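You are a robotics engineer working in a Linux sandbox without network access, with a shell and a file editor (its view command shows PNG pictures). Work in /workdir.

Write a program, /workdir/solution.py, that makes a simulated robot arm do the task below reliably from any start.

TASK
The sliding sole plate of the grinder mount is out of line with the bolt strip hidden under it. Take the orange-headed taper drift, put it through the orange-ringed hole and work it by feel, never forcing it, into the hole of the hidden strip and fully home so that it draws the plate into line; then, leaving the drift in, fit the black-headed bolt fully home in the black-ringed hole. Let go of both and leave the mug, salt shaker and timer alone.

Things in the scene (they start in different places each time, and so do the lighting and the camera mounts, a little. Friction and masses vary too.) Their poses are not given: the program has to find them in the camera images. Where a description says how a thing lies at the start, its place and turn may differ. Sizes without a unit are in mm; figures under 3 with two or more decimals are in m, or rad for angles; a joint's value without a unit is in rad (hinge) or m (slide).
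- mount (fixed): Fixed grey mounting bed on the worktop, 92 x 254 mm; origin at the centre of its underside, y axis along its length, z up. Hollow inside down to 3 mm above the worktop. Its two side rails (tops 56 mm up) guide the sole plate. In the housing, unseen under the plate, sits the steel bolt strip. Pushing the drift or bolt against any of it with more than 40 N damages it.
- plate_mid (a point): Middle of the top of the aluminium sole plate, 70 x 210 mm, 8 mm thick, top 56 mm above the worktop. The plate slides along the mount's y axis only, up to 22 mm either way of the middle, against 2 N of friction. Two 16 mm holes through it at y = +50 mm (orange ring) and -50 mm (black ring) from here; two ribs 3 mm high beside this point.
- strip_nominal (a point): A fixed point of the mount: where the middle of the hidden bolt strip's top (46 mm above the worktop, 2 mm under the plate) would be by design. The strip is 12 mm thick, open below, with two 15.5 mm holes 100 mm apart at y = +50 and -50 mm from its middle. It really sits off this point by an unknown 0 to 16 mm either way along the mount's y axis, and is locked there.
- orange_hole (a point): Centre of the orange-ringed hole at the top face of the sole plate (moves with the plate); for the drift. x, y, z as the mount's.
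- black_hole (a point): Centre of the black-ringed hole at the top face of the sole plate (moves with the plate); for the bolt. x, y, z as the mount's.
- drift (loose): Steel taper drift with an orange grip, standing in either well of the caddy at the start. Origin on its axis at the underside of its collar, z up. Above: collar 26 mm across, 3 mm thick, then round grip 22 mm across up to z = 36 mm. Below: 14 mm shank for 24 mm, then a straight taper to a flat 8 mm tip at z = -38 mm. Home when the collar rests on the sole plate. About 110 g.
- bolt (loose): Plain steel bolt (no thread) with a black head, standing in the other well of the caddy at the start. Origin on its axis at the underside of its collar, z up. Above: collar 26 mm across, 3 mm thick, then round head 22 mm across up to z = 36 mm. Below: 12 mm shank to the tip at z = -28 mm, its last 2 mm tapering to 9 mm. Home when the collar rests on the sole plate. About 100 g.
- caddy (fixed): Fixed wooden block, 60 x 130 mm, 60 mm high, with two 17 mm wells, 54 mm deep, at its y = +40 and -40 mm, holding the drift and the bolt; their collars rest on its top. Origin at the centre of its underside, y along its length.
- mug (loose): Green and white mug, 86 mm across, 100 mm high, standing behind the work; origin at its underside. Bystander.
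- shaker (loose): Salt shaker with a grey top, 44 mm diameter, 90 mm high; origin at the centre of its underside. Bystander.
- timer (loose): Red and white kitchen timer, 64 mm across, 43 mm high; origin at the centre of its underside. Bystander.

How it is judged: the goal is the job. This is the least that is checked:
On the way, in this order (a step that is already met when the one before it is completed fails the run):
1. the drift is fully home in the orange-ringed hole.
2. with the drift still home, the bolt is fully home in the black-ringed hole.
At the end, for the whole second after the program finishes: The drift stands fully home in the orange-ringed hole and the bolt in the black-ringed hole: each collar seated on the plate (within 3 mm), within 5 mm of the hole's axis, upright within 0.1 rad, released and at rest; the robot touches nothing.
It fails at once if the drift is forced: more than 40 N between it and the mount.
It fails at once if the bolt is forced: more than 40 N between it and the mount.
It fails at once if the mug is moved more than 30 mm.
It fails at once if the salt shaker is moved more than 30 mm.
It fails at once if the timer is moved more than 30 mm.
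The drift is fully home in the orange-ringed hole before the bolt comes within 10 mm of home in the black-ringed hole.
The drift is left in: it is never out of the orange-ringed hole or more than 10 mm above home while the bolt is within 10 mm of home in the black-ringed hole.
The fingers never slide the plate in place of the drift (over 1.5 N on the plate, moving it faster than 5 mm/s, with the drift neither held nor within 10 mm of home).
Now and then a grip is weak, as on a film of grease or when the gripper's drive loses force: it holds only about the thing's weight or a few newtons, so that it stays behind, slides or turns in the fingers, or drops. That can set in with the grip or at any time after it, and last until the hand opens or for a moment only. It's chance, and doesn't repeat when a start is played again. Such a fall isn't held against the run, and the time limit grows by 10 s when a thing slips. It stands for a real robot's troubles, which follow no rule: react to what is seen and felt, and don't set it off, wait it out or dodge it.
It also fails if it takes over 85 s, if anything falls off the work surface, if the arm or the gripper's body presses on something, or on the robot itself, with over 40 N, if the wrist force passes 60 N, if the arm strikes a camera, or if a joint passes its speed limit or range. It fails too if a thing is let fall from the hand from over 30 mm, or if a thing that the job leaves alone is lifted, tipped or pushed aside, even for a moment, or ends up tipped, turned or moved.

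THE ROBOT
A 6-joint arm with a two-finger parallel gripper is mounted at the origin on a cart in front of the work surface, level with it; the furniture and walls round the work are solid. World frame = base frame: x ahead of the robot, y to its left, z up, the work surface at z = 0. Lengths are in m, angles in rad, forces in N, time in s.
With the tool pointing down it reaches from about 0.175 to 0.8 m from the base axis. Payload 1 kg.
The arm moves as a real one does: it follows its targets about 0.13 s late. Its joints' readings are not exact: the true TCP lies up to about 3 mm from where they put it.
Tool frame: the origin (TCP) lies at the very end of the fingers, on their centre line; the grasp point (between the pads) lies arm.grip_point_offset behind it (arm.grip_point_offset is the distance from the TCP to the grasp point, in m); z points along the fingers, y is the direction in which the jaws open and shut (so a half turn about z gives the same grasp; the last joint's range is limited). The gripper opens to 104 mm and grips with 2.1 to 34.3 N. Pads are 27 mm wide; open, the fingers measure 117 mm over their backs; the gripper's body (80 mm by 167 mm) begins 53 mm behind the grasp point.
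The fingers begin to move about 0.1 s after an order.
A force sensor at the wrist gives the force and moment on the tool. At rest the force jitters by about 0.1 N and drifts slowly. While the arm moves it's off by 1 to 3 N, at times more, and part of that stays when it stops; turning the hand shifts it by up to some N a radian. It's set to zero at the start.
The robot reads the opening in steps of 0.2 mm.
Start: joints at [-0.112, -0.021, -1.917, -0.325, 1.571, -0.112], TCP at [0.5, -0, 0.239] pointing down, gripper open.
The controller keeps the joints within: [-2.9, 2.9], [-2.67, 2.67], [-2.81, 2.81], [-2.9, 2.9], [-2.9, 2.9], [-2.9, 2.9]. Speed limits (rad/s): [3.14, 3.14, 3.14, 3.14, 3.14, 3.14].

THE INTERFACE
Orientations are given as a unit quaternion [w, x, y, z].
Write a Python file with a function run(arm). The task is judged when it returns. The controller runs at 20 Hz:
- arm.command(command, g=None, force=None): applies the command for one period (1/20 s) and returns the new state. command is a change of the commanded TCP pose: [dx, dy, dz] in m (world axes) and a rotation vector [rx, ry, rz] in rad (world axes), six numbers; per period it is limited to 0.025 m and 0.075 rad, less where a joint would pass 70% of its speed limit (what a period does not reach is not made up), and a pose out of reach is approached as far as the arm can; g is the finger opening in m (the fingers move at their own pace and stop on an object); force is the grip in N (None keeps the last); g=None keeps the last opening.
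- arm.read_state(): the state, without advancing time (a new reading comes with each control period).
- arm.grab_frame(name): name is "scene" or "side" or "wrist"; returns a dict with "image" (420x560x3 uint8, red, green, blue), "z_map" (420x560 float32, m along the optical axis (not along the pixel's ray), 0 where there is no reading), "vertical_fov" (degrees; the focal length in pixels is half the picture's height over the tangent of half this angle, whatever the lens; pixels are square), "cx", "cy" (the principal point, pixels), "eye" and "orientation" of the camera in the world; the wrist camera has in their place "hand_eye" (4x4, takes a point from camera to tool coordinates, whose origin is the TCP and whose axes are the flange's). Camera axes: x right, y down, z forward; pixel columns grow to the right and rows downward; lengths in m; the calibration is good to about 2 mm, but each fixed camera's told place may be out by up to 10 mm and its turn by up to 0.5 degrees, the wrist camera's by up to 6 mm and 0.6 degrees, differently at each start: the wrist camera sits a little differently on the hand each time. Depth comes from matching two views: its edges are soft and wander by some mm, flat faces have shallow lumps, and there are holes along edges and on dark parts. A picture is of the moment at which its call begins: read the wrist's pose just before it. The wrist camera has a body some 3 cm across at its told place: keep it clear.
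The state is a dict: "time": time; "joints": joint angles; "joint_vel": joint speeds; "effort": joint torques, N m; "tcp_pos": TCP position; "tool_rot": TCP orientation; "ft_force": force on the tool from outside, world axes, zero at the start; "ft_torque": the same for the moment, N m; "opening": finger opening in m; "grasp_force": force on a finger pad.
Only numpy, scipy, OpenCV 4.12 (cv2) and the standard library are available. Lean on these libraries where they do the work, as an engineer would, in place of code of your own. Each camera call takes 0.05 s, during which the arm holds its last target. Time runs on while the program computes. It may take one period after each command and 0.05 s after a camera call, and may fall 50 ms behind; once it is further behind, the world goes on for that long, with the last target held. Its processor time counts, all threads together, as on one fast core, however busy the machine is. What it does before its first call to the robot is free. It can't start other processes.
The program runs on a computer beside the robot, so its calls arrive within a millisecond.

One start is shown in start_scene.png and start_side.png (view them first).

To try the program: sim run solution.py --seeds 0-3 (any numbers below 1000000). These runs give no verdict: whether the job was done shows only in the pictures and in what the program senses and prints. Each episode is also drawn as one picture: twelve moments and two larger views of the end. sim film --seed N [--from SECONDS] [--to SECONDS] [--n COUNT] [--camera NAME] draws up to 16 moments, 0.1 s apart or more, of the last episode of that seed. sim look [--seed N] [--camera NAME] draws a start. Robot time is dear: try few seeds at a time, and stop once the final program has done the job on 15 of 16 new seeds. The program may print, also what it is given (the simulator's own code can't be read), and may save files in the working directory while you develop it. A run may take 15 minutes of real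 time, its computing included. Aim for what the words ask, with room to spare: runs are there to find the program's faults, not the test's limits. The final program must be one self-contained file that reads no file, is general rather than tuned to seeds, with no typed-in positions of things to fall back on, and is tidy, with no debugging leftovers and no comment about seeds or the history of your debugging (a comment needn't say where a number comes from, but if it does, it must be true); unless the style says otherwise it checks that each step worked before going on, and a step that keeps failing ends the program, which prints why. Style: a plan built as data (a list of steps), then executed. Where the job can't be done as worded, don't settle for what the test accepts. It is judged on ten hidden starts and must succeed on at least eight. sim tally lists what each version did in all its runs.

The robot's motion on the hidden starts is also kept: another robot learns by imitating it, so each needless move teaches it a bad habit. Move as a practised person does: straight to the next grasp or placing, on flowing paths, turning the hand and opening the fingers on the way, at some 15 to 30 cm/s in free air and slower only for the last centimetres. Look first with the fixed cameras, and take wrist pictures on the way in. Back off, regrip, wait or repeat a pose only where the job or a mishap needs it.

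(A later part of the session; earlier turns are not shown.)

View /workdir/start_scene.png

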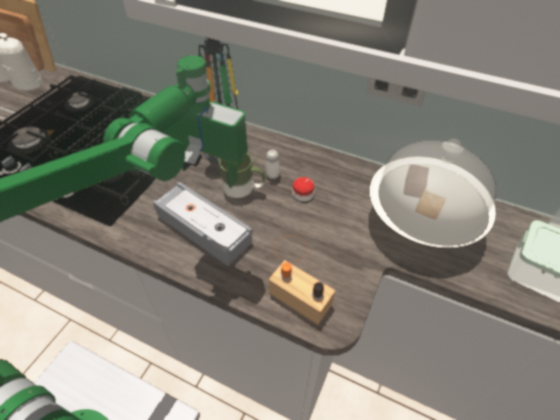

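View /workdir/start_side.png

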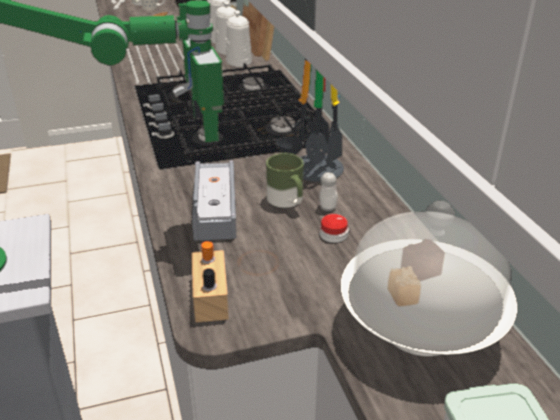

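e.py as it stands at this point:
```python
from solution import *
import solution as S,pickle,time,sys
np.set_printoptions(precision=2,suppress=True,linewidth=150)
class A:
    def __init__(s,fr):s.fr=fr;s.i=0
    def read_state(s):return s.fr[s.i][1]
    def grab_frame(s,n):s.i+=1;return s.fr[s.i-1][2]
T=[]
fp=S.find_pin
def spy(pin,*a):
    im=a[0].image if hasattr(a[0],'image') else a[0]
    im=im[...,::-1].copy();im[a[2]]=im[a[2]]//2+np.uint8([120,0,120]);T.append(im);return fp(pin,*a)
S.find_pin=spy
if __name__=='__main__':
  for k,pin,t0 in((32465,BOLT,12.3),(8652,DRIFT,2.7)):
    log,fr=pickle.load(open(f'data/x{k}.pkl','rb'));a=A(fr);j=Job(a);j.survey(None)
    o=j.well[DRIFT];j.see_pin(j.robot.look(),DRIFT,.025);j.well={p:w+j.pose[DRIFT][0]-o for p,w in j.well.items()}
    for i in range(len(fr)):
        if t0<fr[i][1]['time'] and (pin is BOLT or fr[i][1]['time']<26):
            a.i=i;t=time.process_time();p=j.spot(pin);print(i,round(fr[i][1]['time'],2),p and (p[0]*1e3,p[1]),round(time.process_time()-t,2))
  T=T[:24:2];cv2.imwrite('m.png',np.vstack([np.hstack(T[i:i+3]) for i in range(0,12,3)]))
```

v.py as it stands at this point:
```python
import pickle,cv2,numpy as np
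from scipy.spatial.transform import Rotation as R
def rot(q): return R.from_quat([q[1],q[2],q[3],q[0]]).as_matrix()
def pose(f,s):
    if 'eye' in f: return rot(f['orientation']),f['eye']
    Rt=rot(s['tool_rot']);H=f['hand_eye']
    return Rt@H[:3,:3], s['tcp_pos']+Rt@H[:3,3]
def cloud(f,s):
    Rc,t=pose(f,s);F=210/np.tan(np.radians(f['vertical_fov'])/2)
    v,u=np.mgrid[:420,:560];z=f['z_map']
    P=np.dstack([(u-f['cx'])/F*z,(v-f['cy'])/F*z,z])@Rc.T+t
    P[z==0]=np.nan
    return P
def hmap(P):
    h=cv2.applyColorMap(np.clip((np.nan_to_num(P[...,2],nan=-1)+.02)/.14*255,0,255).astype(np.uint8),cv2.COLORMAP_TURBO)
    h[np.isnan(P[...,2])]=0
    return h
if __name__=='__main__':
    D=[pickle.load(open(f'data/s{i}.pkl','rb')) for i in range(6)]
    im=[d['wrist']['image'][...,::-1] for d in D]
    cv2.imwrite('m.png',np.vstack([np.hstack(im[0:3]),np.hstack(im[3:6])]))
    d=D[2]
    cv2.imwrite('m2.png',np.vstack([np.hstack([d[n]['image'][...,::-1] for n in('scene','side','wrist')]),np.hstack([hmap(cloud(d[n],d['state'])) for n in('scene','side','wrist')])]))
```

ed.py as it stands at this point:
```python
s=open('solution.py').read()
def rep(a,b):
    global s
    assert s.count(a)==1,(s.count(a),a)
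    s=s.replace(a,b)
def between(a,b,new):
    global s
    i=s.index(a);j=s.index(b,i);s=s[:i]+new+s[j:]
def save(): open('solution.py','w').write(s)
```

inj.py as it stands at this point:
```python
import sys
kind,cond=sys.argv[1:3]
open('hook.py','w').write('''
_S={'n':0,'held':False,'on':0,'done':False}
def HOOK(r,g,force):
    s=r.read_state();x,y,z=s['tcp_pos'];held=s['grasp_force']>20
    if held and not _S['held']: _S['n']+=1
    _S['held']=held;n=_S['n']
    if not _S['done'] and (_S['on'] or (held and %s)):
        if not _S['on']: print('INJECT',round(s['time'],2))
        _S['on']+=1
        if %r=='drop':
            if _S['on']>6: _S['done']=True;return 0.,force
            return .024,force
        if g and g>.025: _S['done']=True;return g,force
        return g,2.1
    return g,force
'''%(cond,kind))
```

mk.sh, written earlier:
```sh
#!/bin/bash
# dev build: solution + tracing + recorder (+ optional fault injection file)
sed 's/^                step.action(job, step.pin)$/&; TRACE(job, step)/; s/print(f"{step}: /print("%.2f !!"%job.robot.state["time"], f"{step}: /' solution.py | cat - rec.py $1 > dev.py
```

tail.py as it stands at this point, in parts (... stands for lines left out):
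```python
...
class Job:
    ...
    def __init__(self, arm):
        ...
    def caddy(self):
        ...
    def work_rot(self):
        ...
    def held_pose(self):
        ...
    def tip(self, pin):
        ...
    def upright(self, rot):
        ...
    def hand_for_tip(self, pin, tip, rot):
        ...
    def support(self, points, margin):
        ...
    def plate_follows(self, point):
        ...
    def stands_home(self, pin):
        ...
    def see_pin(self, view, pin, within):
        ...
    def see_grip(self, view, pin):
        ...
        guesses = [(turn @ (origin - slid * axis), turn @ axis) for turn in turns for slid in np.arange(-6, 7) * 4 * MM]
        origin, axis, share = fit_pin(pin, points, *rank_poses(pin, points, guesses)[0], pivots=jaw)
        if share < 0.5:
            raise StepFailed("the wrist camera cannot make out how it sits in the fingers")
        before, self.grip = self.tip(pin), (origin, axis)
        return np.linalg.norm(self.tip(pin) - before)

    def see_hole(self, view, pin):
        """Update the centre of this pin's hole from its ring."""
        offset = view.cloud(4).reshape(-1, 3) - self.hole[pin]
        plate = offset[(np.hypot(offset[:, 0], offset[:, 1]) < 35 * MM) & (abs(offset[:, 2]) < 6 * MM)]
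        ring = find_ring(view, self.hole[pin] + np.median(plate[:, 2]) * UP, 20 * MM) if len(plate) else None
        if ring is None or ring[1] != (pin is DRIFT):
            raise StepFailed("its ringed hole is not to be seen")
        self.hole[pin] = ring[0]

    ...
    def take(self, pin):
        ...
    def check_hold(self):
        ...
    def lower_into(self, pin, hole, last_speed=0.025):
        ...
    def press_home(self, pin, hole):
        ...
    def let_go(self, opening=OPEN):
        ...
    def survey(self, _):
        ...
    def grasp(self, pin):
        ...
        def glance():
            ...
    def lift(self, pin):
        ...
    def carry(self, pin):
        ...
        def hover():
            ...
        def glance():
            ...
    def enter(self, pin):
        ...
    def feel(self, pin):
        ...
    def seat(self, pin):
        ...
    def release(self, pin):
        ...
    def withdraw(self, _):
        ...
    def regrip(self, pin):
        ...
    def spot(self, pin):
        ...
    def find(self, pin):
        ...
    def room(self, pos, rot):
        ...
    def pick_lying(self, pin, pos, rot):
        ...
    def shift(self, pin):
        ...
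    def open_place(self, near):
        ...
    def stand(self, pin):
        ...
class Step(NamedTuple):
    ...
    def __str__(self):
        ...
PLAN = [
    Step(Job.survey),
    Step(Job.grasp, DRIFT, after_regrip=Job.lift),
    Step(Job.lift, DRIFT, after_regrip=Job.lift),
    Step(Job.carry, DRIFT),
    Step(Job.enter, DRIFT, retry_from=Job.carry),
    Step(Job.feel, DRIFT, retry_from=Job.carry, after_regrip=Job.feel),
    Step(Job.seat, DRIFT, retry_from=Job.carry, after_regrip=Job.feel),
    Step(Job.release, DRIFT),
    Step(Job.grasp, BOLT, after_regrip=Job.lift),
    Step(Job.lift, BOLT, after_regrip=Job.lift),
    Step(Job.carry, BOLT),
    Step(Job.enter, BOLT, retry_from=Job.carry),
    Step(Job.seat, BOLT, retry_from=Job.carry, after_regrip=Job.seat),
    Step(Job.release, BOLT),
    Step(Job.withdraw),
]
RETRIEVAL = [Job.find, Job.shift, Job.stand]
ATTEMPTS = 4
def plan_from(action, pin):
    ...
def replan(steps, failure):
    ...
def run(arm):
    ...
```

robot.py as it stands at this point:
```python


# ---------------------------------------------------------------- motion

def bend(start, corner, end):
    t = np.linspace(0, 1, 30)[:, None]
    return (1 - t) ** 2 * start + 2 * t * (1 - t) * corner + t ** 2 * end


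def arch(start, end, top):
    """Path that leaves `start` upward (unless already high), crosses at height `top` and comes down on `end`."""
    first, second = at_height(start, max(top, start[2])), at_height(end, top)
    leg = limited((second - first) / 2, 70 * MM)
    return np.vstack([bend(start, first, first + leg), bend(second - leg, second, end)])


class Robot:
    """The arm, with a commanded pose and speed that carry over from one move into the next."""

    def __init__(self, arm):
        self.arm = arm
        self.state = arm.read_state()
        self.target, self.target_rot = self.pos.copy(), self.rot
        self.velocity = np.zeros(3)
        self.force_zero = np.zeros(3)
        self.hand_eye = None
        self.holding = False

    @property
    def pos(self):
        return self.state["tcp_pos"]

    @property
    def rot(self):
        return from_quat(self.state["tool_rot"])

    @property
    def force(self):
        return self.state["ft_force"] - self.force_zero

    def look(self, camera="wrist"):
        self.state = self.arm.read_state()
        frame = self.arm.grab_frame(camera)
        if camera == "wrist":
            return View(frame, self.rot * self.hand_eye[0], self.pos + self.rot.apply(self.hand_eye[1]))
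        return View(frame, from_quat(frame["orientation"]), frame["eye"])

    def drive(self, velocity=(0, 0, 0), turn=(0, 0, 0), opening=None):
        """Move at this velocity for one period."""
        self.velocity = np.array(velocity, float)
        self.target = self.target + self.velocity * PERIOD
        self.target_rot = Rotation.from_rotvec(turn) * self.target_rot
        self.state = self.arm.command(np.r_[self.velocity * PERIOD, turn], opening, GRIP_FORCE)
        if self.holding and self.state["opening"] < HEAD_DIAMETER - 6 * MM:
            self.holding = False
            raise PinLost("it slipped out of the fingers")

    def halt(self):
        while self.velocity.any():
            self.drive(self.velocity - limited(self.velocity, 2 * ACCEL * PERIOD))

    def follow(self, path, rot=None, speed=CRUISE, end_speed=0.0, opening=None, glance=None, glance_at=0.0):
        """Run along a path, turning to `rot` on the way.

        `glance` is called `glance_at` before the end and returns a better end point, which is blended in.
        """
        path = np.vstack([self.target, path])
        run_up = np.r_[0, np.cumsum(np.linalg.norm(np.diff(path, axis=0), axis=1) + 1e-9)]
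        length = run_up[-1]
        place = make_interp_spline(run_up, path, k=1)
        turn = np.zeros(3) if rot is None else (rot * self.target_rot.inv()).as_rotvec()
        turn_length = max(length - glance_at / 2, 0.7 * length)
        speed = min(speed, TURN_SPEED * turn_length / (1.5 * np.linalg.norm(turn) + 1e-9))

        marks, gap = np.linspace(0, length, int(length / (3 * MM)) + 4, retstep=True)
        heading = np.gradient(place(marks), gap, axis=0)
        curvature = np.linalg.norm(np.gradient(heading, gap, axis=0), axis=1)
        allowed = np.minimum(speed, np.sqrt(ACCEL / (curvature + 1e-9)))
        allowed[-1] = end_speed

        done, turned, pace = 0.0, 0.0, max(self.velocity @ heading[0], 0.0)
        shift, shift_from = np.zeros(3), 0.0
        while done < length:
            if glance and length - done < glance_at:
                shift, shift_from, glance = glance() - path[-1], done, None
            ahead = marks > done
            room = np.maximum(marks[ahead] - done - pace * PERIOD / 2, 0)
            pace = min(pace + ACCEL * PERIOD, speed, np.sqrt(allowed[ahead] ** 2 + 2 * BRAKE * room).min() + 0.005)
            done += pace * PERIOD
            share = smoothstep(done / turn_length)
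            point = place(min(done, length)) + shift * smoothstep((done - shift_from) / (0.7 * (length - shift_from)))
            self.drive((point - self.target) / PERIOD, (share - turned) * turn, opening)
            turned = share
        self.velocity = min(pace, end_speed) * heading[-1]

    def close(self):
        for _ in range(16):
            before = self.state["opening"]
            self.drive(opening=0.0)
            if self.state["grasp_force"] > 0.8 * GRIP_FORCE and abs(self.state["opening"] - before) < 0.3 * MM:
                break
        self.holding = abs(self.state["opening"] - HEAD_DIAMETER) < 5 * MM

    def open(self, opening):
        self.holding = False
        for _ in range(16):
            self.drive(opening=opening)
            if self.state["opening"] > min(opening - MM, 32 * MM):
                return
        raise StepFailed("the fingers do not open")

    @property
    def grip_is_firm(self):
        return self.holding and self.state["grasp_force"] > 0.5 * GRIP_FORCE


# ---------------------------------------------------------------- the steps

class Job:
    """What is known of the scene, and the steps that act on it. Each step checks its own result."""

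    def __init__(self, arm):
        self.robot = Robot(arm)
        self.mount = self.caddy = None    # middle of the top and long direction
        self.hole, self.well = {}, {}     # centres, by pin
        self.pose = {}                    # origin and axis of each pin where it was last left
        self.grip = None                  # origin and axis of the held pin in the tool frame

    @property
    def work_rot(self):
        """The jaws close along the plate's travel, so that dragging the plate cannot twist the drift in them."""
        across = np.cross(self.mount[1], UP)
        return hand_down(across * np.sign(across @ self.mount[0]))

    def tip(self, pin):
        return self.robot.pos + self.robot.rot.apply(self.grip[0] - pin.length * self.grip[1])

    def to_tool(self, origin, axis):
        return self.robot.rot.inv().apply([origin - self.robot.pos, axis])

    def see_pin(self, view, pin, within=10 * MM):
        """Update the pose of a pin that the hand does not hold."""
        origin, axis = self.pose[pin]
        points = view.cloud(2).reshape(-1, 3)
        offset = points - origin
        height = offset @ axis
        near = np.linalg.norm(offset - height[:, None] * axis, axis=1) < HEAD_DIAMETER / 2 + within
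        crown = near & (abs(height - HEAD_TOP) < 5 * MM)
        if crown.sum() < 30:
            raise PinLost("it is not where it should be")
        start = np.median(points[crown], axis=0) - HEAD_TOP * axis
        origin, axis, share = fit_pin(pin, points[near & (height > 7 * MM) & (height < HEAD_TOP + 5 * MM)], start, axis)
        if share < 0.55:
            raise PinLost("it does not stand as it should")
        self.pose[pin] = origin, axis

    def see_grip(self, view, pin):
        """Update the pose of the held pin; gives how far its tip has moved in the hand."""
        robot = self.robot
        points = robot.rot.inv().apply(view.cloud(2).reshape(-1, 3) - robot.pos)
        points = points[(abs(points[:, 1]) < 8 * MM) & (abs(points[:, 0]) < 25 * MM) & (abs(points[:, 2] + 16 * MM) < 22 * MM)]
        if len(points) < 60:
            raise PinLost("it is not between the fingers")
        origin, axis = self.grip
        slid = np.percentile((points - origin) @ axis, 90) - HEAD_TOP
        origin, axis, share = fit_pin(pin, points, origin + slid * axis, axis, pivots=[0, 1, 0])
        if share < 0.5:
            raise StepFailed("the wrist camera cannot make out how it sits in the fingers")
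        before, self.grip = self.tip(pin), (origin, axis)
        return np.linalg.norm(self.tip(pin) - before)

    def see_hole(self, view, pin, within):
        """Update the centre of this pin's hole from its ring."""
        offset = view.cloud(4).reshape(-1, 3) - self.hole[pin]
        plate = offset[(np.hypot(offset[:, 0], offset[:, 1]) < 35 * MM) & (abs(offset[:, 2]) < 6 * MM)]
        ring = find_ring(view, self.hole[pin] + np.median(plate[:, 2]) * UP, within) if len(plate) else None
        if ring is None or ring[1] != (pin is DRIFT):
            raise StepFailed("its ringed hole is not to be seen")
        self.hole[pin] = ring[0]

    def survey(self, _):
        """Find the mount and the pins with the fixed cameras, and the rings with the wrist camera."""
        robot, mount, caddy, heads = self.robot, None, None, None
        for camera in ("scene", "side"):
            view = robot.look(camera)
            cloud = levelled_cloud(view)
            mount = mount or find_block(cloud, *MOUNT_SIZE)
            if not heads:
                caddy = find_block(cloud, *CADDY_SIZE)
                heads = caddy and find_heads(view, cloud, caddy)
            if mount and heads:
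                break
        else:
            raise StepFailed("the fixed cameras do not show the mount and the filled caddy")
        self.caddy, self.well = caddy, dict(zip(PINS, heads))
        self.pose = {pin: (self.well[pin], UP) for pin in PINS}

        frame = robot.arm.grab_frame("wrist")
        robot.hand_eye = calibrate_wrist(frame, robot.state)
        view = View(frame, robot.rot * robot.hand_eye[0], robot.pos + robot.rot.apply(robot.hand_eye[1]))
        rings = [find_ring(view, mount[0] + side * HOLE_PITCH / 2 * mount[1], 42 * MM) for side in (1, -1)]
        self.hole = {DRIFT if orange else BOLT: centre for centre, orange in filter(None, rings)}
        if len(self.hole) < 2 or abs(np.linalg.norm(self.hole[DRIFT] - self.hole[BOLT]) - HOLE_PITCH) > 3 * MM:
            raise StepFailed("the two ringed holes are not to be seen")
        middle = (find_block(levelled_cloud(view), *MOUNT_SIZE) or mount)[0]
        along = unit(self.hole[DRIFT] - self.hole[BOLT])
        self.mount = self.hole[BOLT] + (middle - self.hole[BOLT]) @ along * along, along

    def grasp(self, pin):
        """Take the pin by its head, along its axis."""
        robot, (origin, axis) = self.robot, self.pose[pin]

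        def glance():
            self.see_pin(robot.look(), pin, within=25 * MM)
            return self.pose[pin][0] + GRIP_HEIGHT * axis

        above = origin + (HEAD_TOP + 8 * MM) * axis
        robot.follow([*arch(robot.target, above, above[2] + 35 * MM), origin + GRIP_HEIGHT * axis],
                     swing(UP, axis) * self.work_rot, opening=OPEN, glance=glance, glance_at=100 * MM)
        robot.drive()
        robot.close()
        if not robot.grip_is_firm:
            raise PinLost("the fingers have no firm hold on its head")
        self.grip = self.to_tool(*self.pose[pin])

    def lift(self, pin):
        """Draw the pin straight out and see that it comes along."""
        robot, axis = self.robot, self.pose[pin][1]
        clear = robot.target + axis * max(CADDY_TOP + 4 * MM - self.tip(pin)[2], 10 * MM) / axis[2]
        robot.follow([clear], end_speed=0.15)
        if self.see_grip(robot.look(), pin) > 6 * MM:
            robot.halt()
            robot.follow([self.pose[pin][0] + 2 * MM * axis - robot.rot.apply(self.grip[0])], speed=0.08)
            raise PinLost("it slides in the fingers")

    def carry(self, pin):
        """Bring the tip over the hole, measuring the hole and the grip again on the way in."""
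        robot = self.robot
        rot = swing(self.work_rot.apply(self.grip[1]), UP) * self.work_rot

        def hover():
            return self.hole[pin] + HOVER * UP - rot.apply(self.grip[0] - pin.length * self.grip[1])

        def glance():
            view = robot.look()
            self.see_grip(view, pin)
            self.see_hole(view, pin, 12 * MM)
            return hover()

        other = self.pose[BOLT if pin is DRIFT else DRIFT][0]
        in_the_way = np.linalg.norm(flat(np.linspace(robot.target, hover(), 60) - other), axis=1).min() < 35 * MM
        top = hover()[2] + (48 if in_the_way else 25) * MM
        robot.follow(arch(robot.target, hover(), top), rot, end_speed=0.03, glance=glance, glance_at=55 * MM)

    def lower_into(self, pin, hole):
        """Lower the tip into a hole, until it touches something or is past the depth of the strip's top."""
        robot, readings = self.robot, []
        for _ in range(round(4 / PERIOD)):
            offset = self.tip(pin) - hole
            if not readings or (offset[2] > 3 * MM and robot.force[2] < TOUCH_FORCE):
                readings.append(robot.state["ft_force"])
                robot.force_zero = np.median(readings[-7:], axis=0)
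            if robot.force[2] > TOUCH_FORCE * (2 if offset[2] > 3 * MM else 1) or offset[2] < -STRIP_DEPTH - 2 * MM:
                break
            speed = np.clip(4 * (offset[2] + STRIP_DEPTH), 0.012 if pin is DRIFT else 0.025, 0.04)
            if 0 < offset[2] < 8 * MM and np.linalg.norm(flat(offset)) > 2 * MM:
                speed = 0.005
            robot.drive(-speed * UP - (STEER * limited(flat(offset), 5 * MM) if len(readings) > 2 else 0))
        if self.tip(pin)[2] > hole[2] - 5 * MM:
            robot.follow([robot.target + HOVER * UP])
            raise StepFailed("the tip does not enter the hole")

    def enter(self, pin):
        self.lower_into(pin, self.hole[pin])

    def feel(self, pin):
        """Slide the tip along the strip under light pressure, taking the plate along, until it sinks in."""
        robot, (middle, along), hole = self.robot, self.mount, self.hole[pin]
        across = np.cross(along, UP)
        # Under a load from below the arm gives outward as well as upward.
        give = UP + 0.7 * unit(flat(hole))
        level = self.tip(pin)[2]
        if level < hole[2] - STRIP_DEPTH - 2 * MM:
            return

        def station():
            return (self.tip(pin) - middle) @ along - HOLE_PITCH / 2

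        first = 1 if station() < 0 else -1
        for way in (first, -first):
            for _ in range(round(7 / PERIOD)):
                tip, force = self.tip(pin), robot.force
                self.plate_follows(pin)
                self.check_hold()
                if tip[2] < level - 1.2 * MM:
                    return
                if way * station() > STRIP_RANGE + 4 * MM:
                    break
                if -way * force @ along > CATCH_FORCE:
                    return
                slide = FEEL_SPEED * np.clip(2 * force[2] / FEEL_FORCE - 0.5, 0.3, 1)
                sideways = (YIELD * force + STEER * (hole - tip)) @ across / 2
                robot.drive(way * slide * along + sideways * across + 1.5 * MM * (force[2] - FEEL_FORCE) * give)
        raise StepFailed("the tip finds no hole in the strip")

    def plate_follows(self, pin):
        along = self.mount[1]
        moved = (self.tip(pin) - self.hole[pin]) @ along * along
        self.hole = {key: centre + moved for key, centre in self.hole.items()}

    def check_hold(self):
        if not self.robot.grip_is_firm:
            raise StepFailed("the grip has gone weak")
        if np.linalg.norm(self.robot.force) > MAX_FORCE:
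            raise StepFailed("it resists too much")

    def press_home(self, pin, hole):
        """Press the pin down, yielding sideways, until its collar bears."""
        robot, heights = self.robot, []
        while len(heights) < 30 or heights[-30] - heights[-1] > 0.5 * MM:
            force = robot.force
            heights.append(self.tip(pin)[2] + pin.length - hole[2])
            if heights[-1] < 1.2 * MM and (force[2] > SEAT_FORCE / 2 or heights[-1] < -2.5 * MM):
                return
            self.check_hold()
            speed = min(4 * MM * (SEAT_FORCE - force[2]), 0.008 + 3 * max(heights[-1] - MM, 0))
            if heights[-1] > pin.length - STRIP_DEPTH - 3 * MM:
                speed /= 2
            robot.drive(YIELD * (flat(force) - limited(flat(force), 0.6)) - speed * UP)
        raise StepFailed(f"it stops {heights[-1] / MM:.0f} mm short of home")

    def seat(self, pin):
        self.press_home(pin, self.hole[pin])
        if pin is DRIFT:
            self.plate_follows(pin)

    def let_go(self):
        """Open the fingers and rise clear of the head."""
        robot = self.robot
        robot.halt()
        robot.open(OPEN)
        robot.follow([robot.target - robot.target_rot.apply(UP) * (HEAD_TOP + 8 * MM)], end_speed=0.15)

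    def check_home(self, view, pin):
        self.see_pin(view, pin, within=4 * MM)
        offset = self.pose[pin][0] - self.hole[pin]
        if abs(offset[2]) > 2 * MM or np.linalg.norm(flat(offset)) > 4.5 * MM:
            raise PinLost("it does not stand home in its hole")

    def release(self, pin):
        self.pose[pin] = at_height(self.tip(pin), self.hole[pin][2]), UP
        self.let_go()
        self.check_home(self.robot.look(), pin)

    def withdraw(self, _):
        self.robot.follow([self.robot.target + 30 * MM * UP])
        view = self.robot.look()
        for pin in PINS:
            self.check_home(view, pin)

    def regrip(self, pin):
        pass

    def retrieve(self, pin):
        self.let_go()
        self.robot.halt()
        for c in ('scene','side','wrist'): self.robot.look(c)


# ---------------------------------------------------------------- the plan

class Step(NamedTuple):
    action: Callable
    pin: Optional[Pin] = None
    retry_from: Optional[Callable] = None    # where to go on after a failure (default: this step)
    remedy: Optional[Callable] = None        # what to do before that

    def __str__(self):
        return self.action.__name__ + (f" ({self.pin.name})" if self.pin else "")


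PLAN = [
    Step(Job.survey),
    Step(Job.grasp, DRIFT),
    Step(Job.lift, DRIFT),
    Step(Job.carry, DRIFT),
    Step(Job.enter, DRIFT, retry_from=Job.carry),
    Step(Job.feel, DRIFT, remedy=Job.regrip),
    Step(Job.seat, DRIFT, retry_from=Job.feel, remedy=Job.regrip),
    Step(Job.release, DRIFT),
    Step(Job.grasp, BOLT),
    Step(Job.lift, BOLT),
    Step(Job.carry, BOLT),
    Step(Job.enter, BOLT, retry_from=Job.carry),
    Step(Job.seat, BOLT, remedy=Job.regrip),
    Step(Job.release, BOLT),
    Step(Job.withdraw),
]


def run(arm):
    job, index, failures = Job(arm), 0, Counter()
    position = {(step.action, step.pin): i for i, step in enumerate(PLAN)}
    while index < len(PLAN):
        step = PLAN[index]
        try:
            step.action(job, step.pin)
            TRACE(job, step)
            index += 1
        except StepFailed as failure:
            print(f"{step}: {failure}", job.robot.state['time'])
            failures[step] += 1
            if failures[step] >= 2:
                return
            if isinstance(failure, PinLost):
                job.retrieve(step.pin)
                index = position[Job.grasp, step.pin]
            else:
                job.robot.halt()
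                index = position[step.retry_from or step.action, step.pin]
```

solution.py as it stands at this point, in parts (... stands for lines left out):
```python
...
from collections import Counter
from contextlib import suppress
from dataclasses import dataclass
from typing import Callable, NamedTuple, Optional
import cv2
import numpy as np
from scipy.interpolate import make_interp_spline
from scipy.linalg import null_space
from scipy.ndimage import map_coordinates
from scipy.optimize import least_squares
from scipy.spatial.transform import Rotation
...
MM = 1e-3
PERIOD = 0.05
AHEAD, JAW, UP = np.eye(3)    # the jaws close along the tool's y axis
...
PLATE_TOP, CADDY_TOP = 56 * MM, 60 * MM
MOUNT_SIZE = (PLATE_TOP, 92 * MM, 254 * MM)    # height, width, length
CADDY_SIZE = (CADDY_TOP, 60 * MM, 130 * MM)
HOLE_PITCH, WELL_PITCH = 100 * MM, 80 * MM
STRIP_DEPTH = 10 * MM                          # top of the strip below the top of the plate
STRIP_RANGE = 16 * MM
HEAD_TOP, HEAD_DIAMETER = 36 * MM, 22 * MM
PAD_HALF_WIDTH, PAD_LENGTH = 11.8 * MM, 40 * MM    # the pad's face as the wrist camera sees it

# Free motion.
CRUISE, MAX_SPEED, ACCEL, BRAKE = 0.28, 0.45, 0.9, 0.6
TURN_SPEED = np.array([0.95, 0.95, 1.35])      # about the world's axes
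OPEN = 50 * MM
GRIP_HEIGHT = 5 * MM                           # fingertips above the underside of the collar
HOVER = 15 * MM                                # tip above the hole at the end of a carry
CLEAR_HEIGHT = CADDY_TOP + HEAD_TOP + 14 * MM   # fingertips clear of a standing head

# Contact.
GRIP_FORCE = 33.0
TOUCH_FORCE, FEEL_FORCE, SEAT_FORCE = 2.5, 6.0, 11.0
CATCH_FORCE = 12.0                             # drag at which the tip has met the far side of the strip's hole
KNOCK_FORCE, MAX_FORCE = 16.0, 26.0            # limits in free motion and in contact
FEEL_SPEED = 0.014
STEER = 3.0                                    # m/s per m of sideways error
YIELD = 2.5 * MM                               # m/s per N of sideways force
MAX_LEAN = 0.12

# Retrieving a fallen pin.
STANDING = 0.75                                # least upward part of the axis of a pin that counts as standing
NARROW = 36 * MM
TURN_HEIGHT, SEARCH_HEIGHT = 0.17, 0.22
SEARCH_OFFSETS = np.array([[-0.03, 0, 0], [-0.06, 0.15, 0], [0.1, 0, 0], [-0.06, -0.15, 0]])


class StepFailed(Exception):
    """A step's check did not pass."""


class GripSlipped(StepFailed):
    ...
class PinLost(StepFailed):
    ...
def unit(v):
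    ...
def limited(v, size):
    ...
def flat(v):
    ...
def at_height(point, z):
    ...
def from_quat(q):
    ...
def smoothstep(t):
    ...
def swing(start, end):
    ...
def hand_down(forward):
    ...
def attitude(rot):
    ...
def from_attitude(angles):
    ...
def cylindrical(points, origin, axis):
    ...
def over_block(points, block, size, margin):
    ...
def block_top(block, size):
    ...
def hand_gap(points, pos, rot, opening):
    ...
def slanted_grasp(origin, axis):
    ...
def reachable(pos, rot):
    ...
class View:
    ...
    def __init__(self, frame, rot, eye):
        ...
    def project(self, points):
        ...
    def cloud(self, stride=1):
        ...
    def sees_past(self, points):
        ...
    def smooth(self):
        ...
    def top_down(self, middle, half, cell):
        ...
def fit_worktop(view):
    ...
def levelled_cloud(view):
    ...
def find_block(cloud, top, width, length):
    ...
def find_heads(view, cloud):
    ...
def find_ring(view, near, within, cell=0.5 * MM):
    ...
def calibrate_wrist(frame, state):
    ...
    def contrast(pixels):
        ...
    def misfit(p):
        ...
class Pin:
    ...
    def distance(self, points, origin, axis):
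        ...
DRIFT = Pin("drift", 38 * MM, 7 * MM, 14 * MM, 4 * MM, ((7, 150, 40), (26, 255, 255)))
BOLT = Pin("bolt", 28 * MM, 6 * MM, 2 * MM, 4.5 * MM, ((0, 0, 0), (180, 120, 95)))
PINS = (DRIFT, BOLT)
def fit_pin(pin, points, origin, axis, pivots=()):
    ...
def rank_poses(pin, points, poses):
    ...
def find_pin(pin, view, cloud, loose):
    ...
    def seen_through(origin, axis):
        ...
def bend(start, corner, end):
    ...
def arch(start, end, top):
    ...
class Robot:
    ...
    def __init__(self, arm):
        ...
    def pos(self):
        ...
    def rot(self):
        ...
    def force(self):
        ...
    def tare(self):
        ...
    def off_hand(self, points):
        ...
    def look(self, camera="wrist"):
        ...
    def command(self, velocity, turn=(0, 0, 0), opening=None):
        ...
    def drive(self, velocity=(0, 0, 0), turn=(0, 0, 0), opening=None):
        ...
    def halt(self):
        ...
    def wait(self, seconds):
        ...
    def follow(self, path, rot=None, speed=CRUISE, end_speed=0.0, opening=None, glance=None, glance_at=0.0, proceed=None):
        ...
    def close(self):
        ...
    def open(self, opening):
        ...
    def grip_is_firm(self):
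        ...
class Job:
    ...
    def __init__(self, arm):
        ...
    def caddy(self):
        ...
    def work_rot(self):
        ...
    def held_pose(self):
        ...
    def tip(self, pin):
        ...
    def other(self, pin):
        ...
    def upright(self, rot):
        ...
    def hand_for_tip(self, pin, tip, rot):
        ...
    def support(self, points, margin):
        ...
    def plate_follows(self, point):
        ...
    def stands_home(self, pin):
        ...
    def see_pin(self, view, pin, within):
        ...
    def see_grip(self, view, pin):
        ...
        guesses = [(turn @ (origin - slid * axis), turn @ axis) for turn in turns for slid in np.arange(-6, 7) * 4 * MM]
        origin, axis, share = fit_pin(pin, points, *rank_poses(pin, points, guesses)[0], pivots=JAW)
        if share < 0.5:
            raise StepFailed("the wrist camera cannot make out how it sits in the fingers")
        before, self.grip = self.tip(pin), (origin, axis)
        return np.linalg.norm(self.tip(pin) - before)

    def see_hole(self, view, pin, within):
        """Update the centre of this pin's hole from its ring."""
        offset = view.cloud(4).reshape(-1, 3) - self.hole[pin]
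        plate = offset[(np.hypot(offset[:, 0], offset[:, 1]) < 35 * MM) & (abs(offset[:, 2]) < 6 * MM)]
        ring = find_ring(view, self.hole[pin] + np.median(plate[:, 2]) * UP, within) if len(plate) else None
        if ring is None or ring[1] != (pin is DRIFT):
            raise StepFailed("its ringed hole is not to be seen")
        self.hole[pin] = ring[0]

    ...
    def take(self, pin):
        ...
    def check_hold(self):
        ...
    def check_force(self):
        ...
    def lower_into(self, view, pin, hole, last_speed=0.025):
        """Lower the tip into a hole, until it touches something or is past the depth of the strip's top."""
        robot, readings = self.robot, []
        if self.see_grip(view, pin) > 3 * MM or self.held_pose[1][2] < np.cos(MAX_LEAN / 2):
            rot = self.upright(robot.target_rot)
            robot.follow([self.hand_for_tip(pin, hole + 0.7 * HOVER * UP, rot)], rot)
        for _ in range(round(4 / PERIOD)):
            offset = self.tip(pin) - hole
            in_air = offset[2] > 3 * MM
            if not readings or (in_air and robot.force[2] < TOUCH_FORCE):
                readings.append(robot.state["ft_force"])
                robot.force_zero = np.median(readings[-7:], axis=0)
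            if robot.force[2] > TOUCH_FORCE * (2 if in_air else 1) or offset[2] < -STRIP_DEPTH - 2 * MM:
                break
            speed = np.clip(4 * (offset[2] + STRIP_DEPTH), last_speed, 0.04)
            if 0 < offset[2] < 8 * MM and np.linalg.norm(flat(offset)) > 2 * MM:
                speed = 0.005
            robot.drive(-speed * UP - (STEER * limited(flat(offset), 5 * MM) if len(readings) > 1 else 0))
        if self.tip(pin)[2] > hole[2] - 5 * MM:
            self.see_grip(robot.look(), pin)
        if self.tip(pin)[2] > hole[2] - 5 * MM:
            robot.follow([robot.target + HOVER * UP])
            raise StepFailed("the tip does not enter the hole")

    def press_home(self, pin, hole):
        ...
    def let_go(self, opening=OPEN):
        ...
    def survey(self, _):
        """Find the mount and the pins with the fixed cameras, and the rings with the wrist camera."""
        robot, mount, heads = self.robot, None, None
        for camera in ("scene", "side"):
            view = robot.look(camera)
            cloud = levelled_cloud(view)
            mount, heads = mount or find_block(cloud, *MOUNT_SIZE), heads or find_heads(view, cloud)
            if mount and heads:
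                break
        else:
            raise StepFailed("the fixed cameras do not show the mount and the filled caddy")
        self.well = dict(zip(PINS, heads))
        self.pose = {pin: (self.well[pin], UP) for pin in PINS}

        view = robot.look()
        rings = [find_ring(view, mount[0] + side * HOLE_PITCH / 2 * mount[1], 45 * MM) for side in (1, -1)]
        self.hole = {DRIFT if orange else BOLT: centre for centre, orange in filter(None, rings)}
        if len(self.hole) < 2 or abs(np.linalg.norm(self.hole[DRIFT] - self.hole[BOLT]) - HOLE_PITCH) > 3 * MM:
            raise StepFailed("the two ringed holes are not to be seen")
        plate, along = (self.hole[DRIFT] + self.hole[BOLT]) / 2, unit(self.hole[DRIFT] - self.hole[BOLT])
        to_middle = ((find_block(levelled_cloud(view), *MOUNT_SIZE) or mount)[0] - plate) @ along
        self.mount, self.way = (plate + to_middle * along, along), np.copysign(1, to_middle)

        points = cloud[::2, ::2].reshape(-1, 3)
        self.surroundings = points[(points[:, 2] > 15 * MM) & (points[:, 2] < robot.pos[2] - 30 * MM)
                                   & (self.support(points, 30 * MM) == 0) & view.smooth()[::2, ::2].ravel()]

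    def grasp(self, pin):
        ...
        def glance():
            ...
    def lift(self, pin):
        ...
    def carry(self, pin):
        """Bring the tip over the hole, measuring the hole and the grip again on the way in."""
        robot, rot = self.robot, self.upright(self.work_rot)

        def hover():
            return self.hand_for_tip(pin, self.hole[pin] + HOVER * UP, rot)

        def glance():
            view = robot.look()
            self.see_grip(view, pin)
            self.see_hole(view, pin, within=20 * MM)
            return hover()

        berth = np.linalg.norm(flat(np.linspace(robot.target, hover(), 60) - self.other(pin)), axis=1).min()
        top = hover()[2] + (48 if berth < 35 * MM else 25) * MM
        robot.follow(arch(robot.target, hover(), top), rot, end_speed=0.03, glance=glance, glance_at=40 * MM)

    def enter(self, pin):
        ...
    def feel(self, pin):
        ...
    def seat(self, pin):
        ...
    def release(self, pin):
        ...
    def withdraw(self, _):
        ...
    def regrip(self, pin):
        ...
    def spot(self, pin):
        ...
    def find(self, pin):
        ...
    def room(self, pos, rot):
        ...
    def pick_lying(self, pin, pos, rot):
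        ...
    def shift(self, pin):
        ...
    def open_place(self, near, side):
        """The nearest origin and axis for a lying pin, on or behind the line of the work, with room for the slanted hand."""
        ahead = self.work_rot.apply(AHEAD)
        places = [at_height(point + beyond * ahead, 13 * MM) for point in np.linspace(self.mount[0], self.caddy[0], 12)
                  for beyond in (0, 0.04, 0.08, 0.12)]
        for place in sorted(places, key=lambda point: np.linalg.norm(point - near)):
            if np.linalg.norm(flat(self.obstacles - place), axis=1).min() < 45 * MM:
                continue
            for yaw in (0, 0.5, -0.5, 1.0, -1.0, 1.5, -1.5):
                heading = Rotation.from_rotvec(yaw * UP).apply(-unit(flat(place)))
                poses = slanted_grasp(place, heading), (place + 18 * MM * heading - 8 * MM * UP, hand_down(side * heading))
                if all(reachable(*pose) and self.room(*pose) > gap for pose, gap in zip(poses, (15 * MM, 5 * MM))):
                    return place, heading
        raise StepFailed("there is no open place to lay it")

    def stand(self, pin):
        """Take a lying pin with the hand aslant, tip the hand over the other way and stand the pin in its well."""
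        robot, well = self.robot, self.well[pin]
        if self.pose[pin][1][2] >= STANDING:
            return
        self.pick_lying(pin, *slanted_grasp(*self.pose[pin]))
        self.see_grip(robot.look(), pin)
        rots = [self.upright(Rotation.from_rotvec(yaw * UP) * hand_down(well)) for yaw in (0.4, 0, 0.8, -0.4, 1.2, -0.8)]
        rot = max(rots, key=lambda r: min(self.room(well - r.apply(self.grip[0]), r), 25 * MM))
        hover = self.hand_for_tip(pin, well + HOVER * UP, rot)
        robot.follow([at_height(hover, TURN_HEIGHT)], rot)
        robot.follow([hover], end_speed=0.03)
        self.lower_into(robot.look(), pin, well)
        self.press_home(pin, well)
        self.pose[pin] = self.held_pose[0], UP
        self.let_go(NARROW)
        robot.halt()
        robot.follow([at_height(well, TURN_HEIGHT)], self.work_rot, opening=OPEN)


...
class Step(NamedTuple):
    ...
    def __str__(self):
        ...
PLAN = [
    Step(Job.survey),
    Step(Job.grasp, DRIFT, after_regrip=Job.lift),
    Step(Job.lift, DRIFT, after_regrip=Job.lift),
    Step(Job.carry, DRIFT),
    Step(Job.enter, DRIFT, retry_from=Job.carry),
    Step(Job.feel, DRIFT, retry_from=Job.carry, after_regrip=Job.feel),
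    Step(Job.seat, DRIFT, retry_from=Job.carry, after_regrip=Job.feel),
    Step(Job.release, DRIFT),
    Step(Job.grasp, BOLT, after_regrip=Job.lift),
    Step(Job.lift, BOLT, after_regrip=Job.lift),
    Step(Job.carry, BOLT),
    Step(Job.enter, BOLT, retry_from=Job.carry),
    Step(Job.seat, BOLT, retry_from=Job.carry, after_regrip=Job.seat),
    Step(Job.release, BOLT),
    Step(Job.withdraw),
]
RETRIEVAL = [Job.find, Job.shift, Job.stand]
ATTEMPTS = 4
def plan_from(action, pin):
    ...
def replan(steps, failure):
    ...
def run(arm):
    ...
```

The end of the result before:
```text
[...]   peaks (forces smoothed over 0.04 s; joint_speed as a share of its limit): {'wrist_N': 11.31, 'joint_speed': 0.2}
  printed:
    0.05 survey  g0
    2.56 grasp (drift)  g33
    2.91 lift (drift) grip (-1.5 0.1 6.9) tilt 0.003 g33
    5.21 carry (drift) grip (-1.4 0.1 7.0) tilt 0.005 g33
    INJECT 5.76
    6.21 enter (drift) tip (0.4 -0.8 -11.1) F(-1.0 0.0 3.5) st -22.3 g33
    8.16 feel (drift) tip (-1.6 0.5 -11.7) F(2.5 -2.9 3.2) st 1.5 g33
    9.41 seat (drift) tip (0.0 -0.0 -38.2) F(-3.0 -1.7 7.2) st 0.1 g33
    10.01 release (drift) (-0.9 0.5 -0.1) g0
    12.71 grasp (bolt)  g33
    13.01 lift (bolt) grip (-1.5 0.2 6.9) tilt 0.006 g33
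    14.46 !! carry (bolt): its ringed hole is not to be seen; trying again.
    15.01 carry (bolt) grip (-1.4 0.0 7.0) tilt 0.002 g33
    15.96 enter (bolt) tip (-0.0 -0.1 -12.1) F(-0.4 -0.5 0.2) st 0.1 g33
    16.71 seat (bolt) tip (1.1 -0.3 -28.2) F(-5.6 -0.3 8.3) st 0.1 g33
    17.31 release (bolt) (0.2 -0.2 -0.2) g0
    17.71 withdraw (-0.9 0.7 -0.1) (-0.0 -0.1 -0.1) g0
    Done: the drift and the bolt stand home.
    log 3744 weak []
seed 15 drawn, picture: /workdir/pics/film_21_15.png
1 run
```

```bash
cd /workdir; cat > h.py <<'E'
from e import *
log,fr=pickle.load(open('data/r28105.pkl','rb'));a=A(fr);j=Job(a);j.survey(None)
o=j.well[DRIFT];j.see_pin(j.robot.look(),DRIFT,.025);j.well={p:w+j.pose[DRIFT][0]-o for p,w in j.well.items()}
j.pose[DRIFT]=(j.hole[DRIFT]+.022*j.mount[1],UP)
a.i=len(fr)-1;print(j.spot(BOLT),len(j.obstacles),len(j.surroundings))
im=np.full((700,1000,3),255,np.uint8)
for p in j.obstacles: cv2.circle(im,(int(450-p[1]*1e3),int(950-p[0]*1e3)),1,(int(255-min(255,p[2]*1500)),0,int(min(255,p[2]*1500))))
cv2.imwrite('m.png',im)
t=time.process_time()
for side in(-1,1):
  try: print(j.open_place(j.pose[BOLT][0],side),time.process_time()-t)
  except StepFailed as e: print(e)
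E
OMP_NUM_THREADS=1 python3 h.py
```

View /workdir/m.png

```text
(array([ 0.49, -0.  ,  0.07]), array([ 0.29,  0.96, -0.  ])) 19260 10437
there is no open place to lay it
there is no open place to lay it
```

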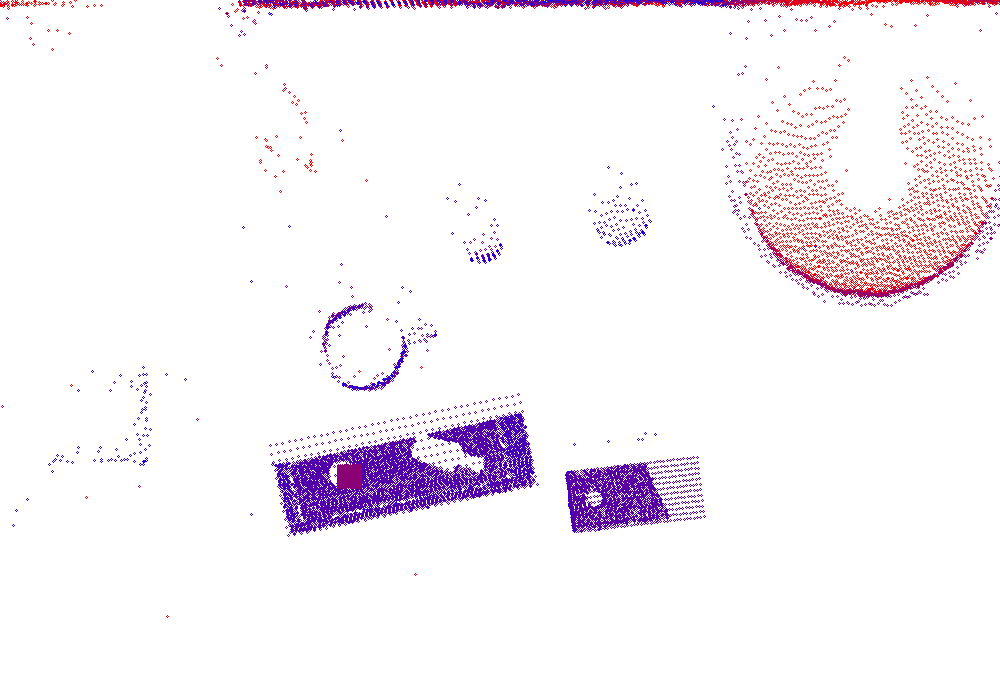

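```bash
cd /workdir; cat >> h.py <<'E'
from v import hmap,cloud
n,s,f=fr[-1];cv2.imwrite('m2.png',np.hstack([T[-1],hmap(cloud(f,s)),fr[0][2]['image'][...,::-1]]))
P=j.obstacles[:-len(j.surroundings)-1440];d=P-j.mount[0];k=abs(d@j.mount[1])<.12;print(np.histogram(d[k]@np.cross(j.mount[1],UP),np.arange(-.06,.07,.01)))
E
python3 h.py
```

View /workdir/m2.png

```text
(array([ 0.49, -0.  ,  0.07]), array([ 0.29,  0.96, -0.  ])) 19260 10437
there is no open place to lay it
there is no open place to lay it
(array([  0, 370, 701, 799, 748, 710, 670, 738, 502,   0,   0,   0]), array([-0.06, -0.05, -0.04, -0.03, -0.02, -0.01,  0.  ,  0.01,  0.02,  0.03,  0.04,  0.05,  0.06]))
```

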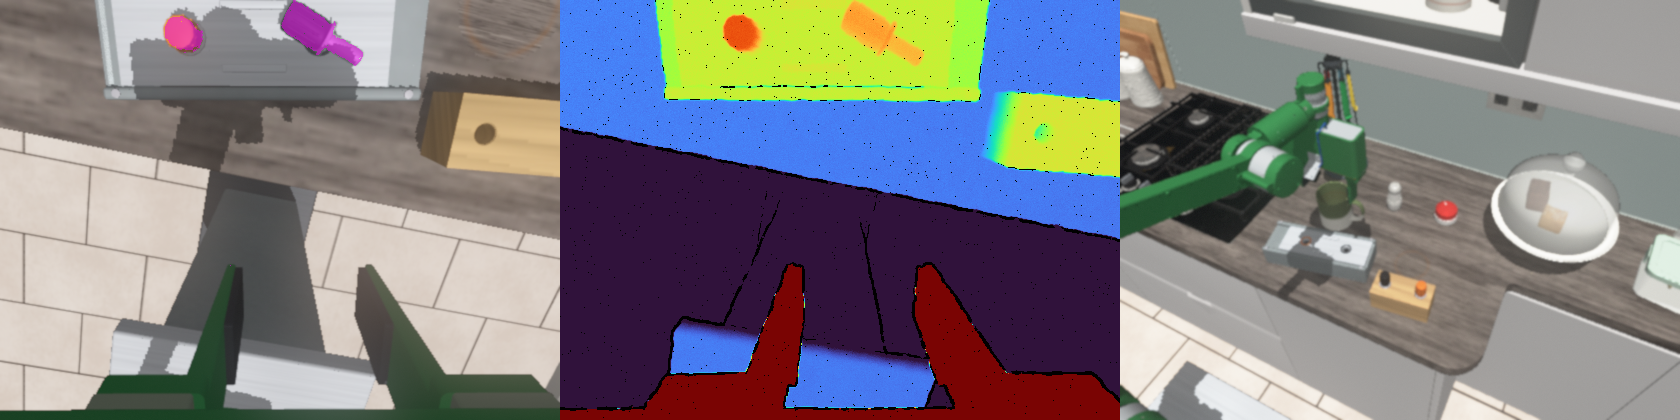

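```bash
cd /workdir; python3 - <<'E'
from ed import *
between('        """The nearest origin and axis for a lying','        for place in sorted(places','''        """The nearest origin and axis for a lying pin, on or behind the line of the work, with room for the hand."""
        places = [at_height(point + beyond * AHEAD, 13 * MM) for point in np.linspace(self.mount[0], self.caddy[0], 12)
                  for beyond in np.linspace(0, 0.2, 9)]
''')
rep("(0, 0.5, -0.5, 1.0, -1.0, 1.5, -1.5)","(0, 0.5, -0.5, 1.0, -1.0, 1.5, -1.5, 2.0, -2.0)")
rep("[[-0.03, 0, 0], [-0.06, 0.15, 0], [0.1, 0, 0], [-0.06, -0.15, 0]]","[[0, 0, 0], [-0.06, 0.15, 0], [0.1, 0, 0], [-0.06, -0.15, 0]]")
between('        """Bring the tip over the hole','    def feel(','''        """Bring the tip over the hole, going higher only if the other pin is in the way."""
        robot, rot = self.robot, self.upright(self.work_rot)
        hover = self.hand_for_tip(pin, self.hole[pin] + HOVER * UP, rot)
        berth = np.linalg.norm(flat(np.linspace(robot.target, hover, 60) - self.other(pin)), axis=1).min()
        top = hover[2] + (42 if berth < 35 * MM else 22) * MM
        robot.follow(arch(robot.target, hover, top), rot, end_speed=ENTRY_SPEED)

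    def enter(self, pin):
        view = self.robot.look()
        with suppress(StepFailed):    # if the pin hides the ring, the earlier fix stands
            self.see_hole(view, pin)
        self.lower_into(view, pin, self.hole[pin], last_speed=0.012 if pin is DRIFT else 0.025)

''')
rep("def see_hole(self, view, pin, within):","def see_hole(self, view, pin):")
rep("* UP, within) if len(plate)","* UP, 20 * MM) if len(plate)")
rep('''        if ring is None or ring[1] != (pin is DRIFT):
''','''        if ring is None or ring[1] != (pin is DRIFT) or cylindrical(ring[0][None], *self.mount)[1][0] > 5 * MM:
''')
rep('''        if self.see_grip(view, pin) > 3 * MM or self.held_pose[1][2] < np.cos(MAX_LEAN / 2):
            rot = self.upright(robot.target_rot)
            robot.follow([self.hand_for_tip(pin, hole + 0.7 * HOVER * UP, rot)], rot)
''','''        self.see_grip(view, pin)
        offset = robot.target - self.hand_for_tip(pin, hole, robot.target_rot)
        if np.linalg.norm(flat(offset)) > 4 * MM or offset[2] < HOVER / 3 or self.held_pose[1][2] < np.cos(MAX_LEAN / 2):
            rot = self.upright(robot.target_rot)
            robot.follow([self.hand_for_tip(pin, hole + HOVER / 2 * UP, rot)], rot)
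''')
rep("last_speed, 0.04)","last_speed, ENTRY_SPEED)")
rep("if len(readings) > 1 else 0","if len(readings) > 2 else 0")
rep("HOVER = 15 * MM ","HOVER = 20 * MM ")
rep("FEEL_SPEED = 0.014","ENTRY_SPEED, FEEL_SPEED = 0.045, 0.014")
rep("robot.follow([hover], end_speed=0.03)","robot.follow([hover], end_speed=ENTRY_SPEED)")
between("        rings = [find_ring(view, mount[0]","        self.mount, self.way",'''        for middle, along in filter(None, (find_block(levelled_cloud(view), *MOUNT_SIZE), mount)):
            rings = [find_ring(view, middle + side * HOLE_PITCH / 2 * along, 45 * MM) for side in (1, -1)]
            holes = {DRIFT if orange else BOLT: centre for centre, orange in filter(None, rings)}
            if len(holes) == 2 and abs(np.linalg.norm(holes[DRIFT] - holes[BOLT]) - HOLE_PITCH) < 3 * MM:
                break
        else:
            raise StepFailed("the two ringed holes are not to be seen")
        self.hole = holes
        plate, along = (holes[DRIFT] + holes[BOLT]) / 2, unit(holes[DRIFT] - holes[BOLT])
        to_middle = (middle - plate) @ along
''')
save()
E
OMP_NUM_THREADS=1 python3 h.py | head -3
t(){ python3 inj.py "$2" "$3"; ./mk.sh hook.py; sim run dev.py --seeds $1; }
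t 14 drop "s['time']>11 and y>-.1 and z>.12"; t 16 drop "n==1 and z>.125"
```

```text
(array([ 0.49, -0.  ,  0.07]), array([ 0.29,  0.96, -0.  ])) 19260 10437
(array([ 0.62, -0.08,  0.01]), array([-0.2 , -0.98,  0.  ])) 0.24484186900000005
(array([ 0.62, -0.08,  0.01]), array([-0.2 , -0.98,  0.  ])) 0.488663949
seed 14: ran (43.21 s, 0.81 s of it while the program computed)
  peaks (forces smoothed over 0.04 s; joint_speed as a share of its limit): {'wrist_N': 14.05, 'joint_speed': 0.45}
  printed:
    0.05 survey  g0
    2.10 grasp (drift)  g33
    2.45 lift (drift) grip (-1.1 0.0 6.7) tilt 0.012 g33
    4.05 carry (drift) grip (-1.1 0.0 6.7) tilt 0.012 g33
    4.85 enter (drift) tip (0.4 -0.9 -6.2) F(-2.1 -0.4 5.3) st -17.3 g33
    7.50 feel (drift) tip (-0.5 -0.1 -9.6) F(2.2 -12.4 6.5) st 8.6 g33
    9.60 seat (drift) tip (1.1 0.2 -38.0) F(-3.7 1.5 7.2) st 4.2 g33
    10.20 release (drift) (-0.5 -0.8 -0.2) g0
    12.30 grasp (bolt)  g33
    12.60 lift (bolt) grip (-1.5 0.1 7.0) tilt 0.014 g33
    INJECT 13.1
    13.65 !! carry (bolt): it has slipped out of the fingers; trying again.
    15.12 find (bolt) (491.6 -5.1 66.3)(3.2 9.5 0.1) g0
    25.73 shift (bolt) (619.3 -82.6 12.8)(-2.0 -9.8 -0.6) g0
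    36.61 stand (bolt) (450.0 -148.7 59.7)(0.0 0.0 10.0) g0
    37.86 grasp (bolt)  g33
    38.16 lift (bolt) grip (-1.0 0.1 6.7) tilt 0.012 g33
    39.16 carry (bolt) grip (-1.0 0.1 6.7) tilt 0.012 g33
    40.16 enter (bolt) tip (-0.0 0.1 -12.1) F(-0.3 -0.0 -0.6) st 4.2 g33
    40.86 seat (bolt) tip (1.1 0.2 -28.0) F(-3.3 0.8 5.6) st 4.2 g33
    41.46 release (bolt) (0.4 0.1 0.0) g0
    41.86 withdraw (-0.9 -0.8 -0.2) (0.4 0.1 -0.1) g0
    Done: the drift and the bolt stand home.
    log 28105 weak [4.55, 4.6]
seed 14 drawn, picture: /workdir/pics/film_22_14.png
1 run
seed 16: ran (7.78 s, 0.88 s of it while the program computed)
  peaks (forces smoothed over 0.04 s; joint_speed as a share of its limit): {'wrist_N': 6.8, 'joint_speed': 0.17}
  printed:
    0.05 survey  g0
    2.05 grasp (drift)  g33
    2.40 lift (drift) grip (-1.1 0.2 6.9) tilt 0.005 g33
    INJECT 2.7
    3.40 !! carry (drift): it has slipped out of the fingers; trying again.
    4.61 find (drift) (576.0 -24.7 11.8)(-1.9 -9.8 -0.6) g0
    4.61 !! shift (drift): it lies too close to something for the fingers to get round it; trying again.
    5.25 find (drift) (576.4 -24.7 11.7)(-2.0 -9.8 -0.6) g0
    5.25 !! shift (drift): it lies too close to something for the fingers to get round it; trying again.
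    5.82 find (drift) (576.0 -24.9 11.7)(-1.9 -9.8 -0.6) g0
    5.82 !! shift (drift): it lies too close to something for the fingers to get round it; trying again.
    6.35 find (drift) (576.2 -25.4 11.8)(-1.9 -9.8 -0.6) g0
    Stopped: shift (drift) has failed 4 times: it lies too close to something for the fingers to get round it.
    log 21415 weak []
seed 16 drawn, picture: /workdir/pics/film_23_16.png
1 run
```

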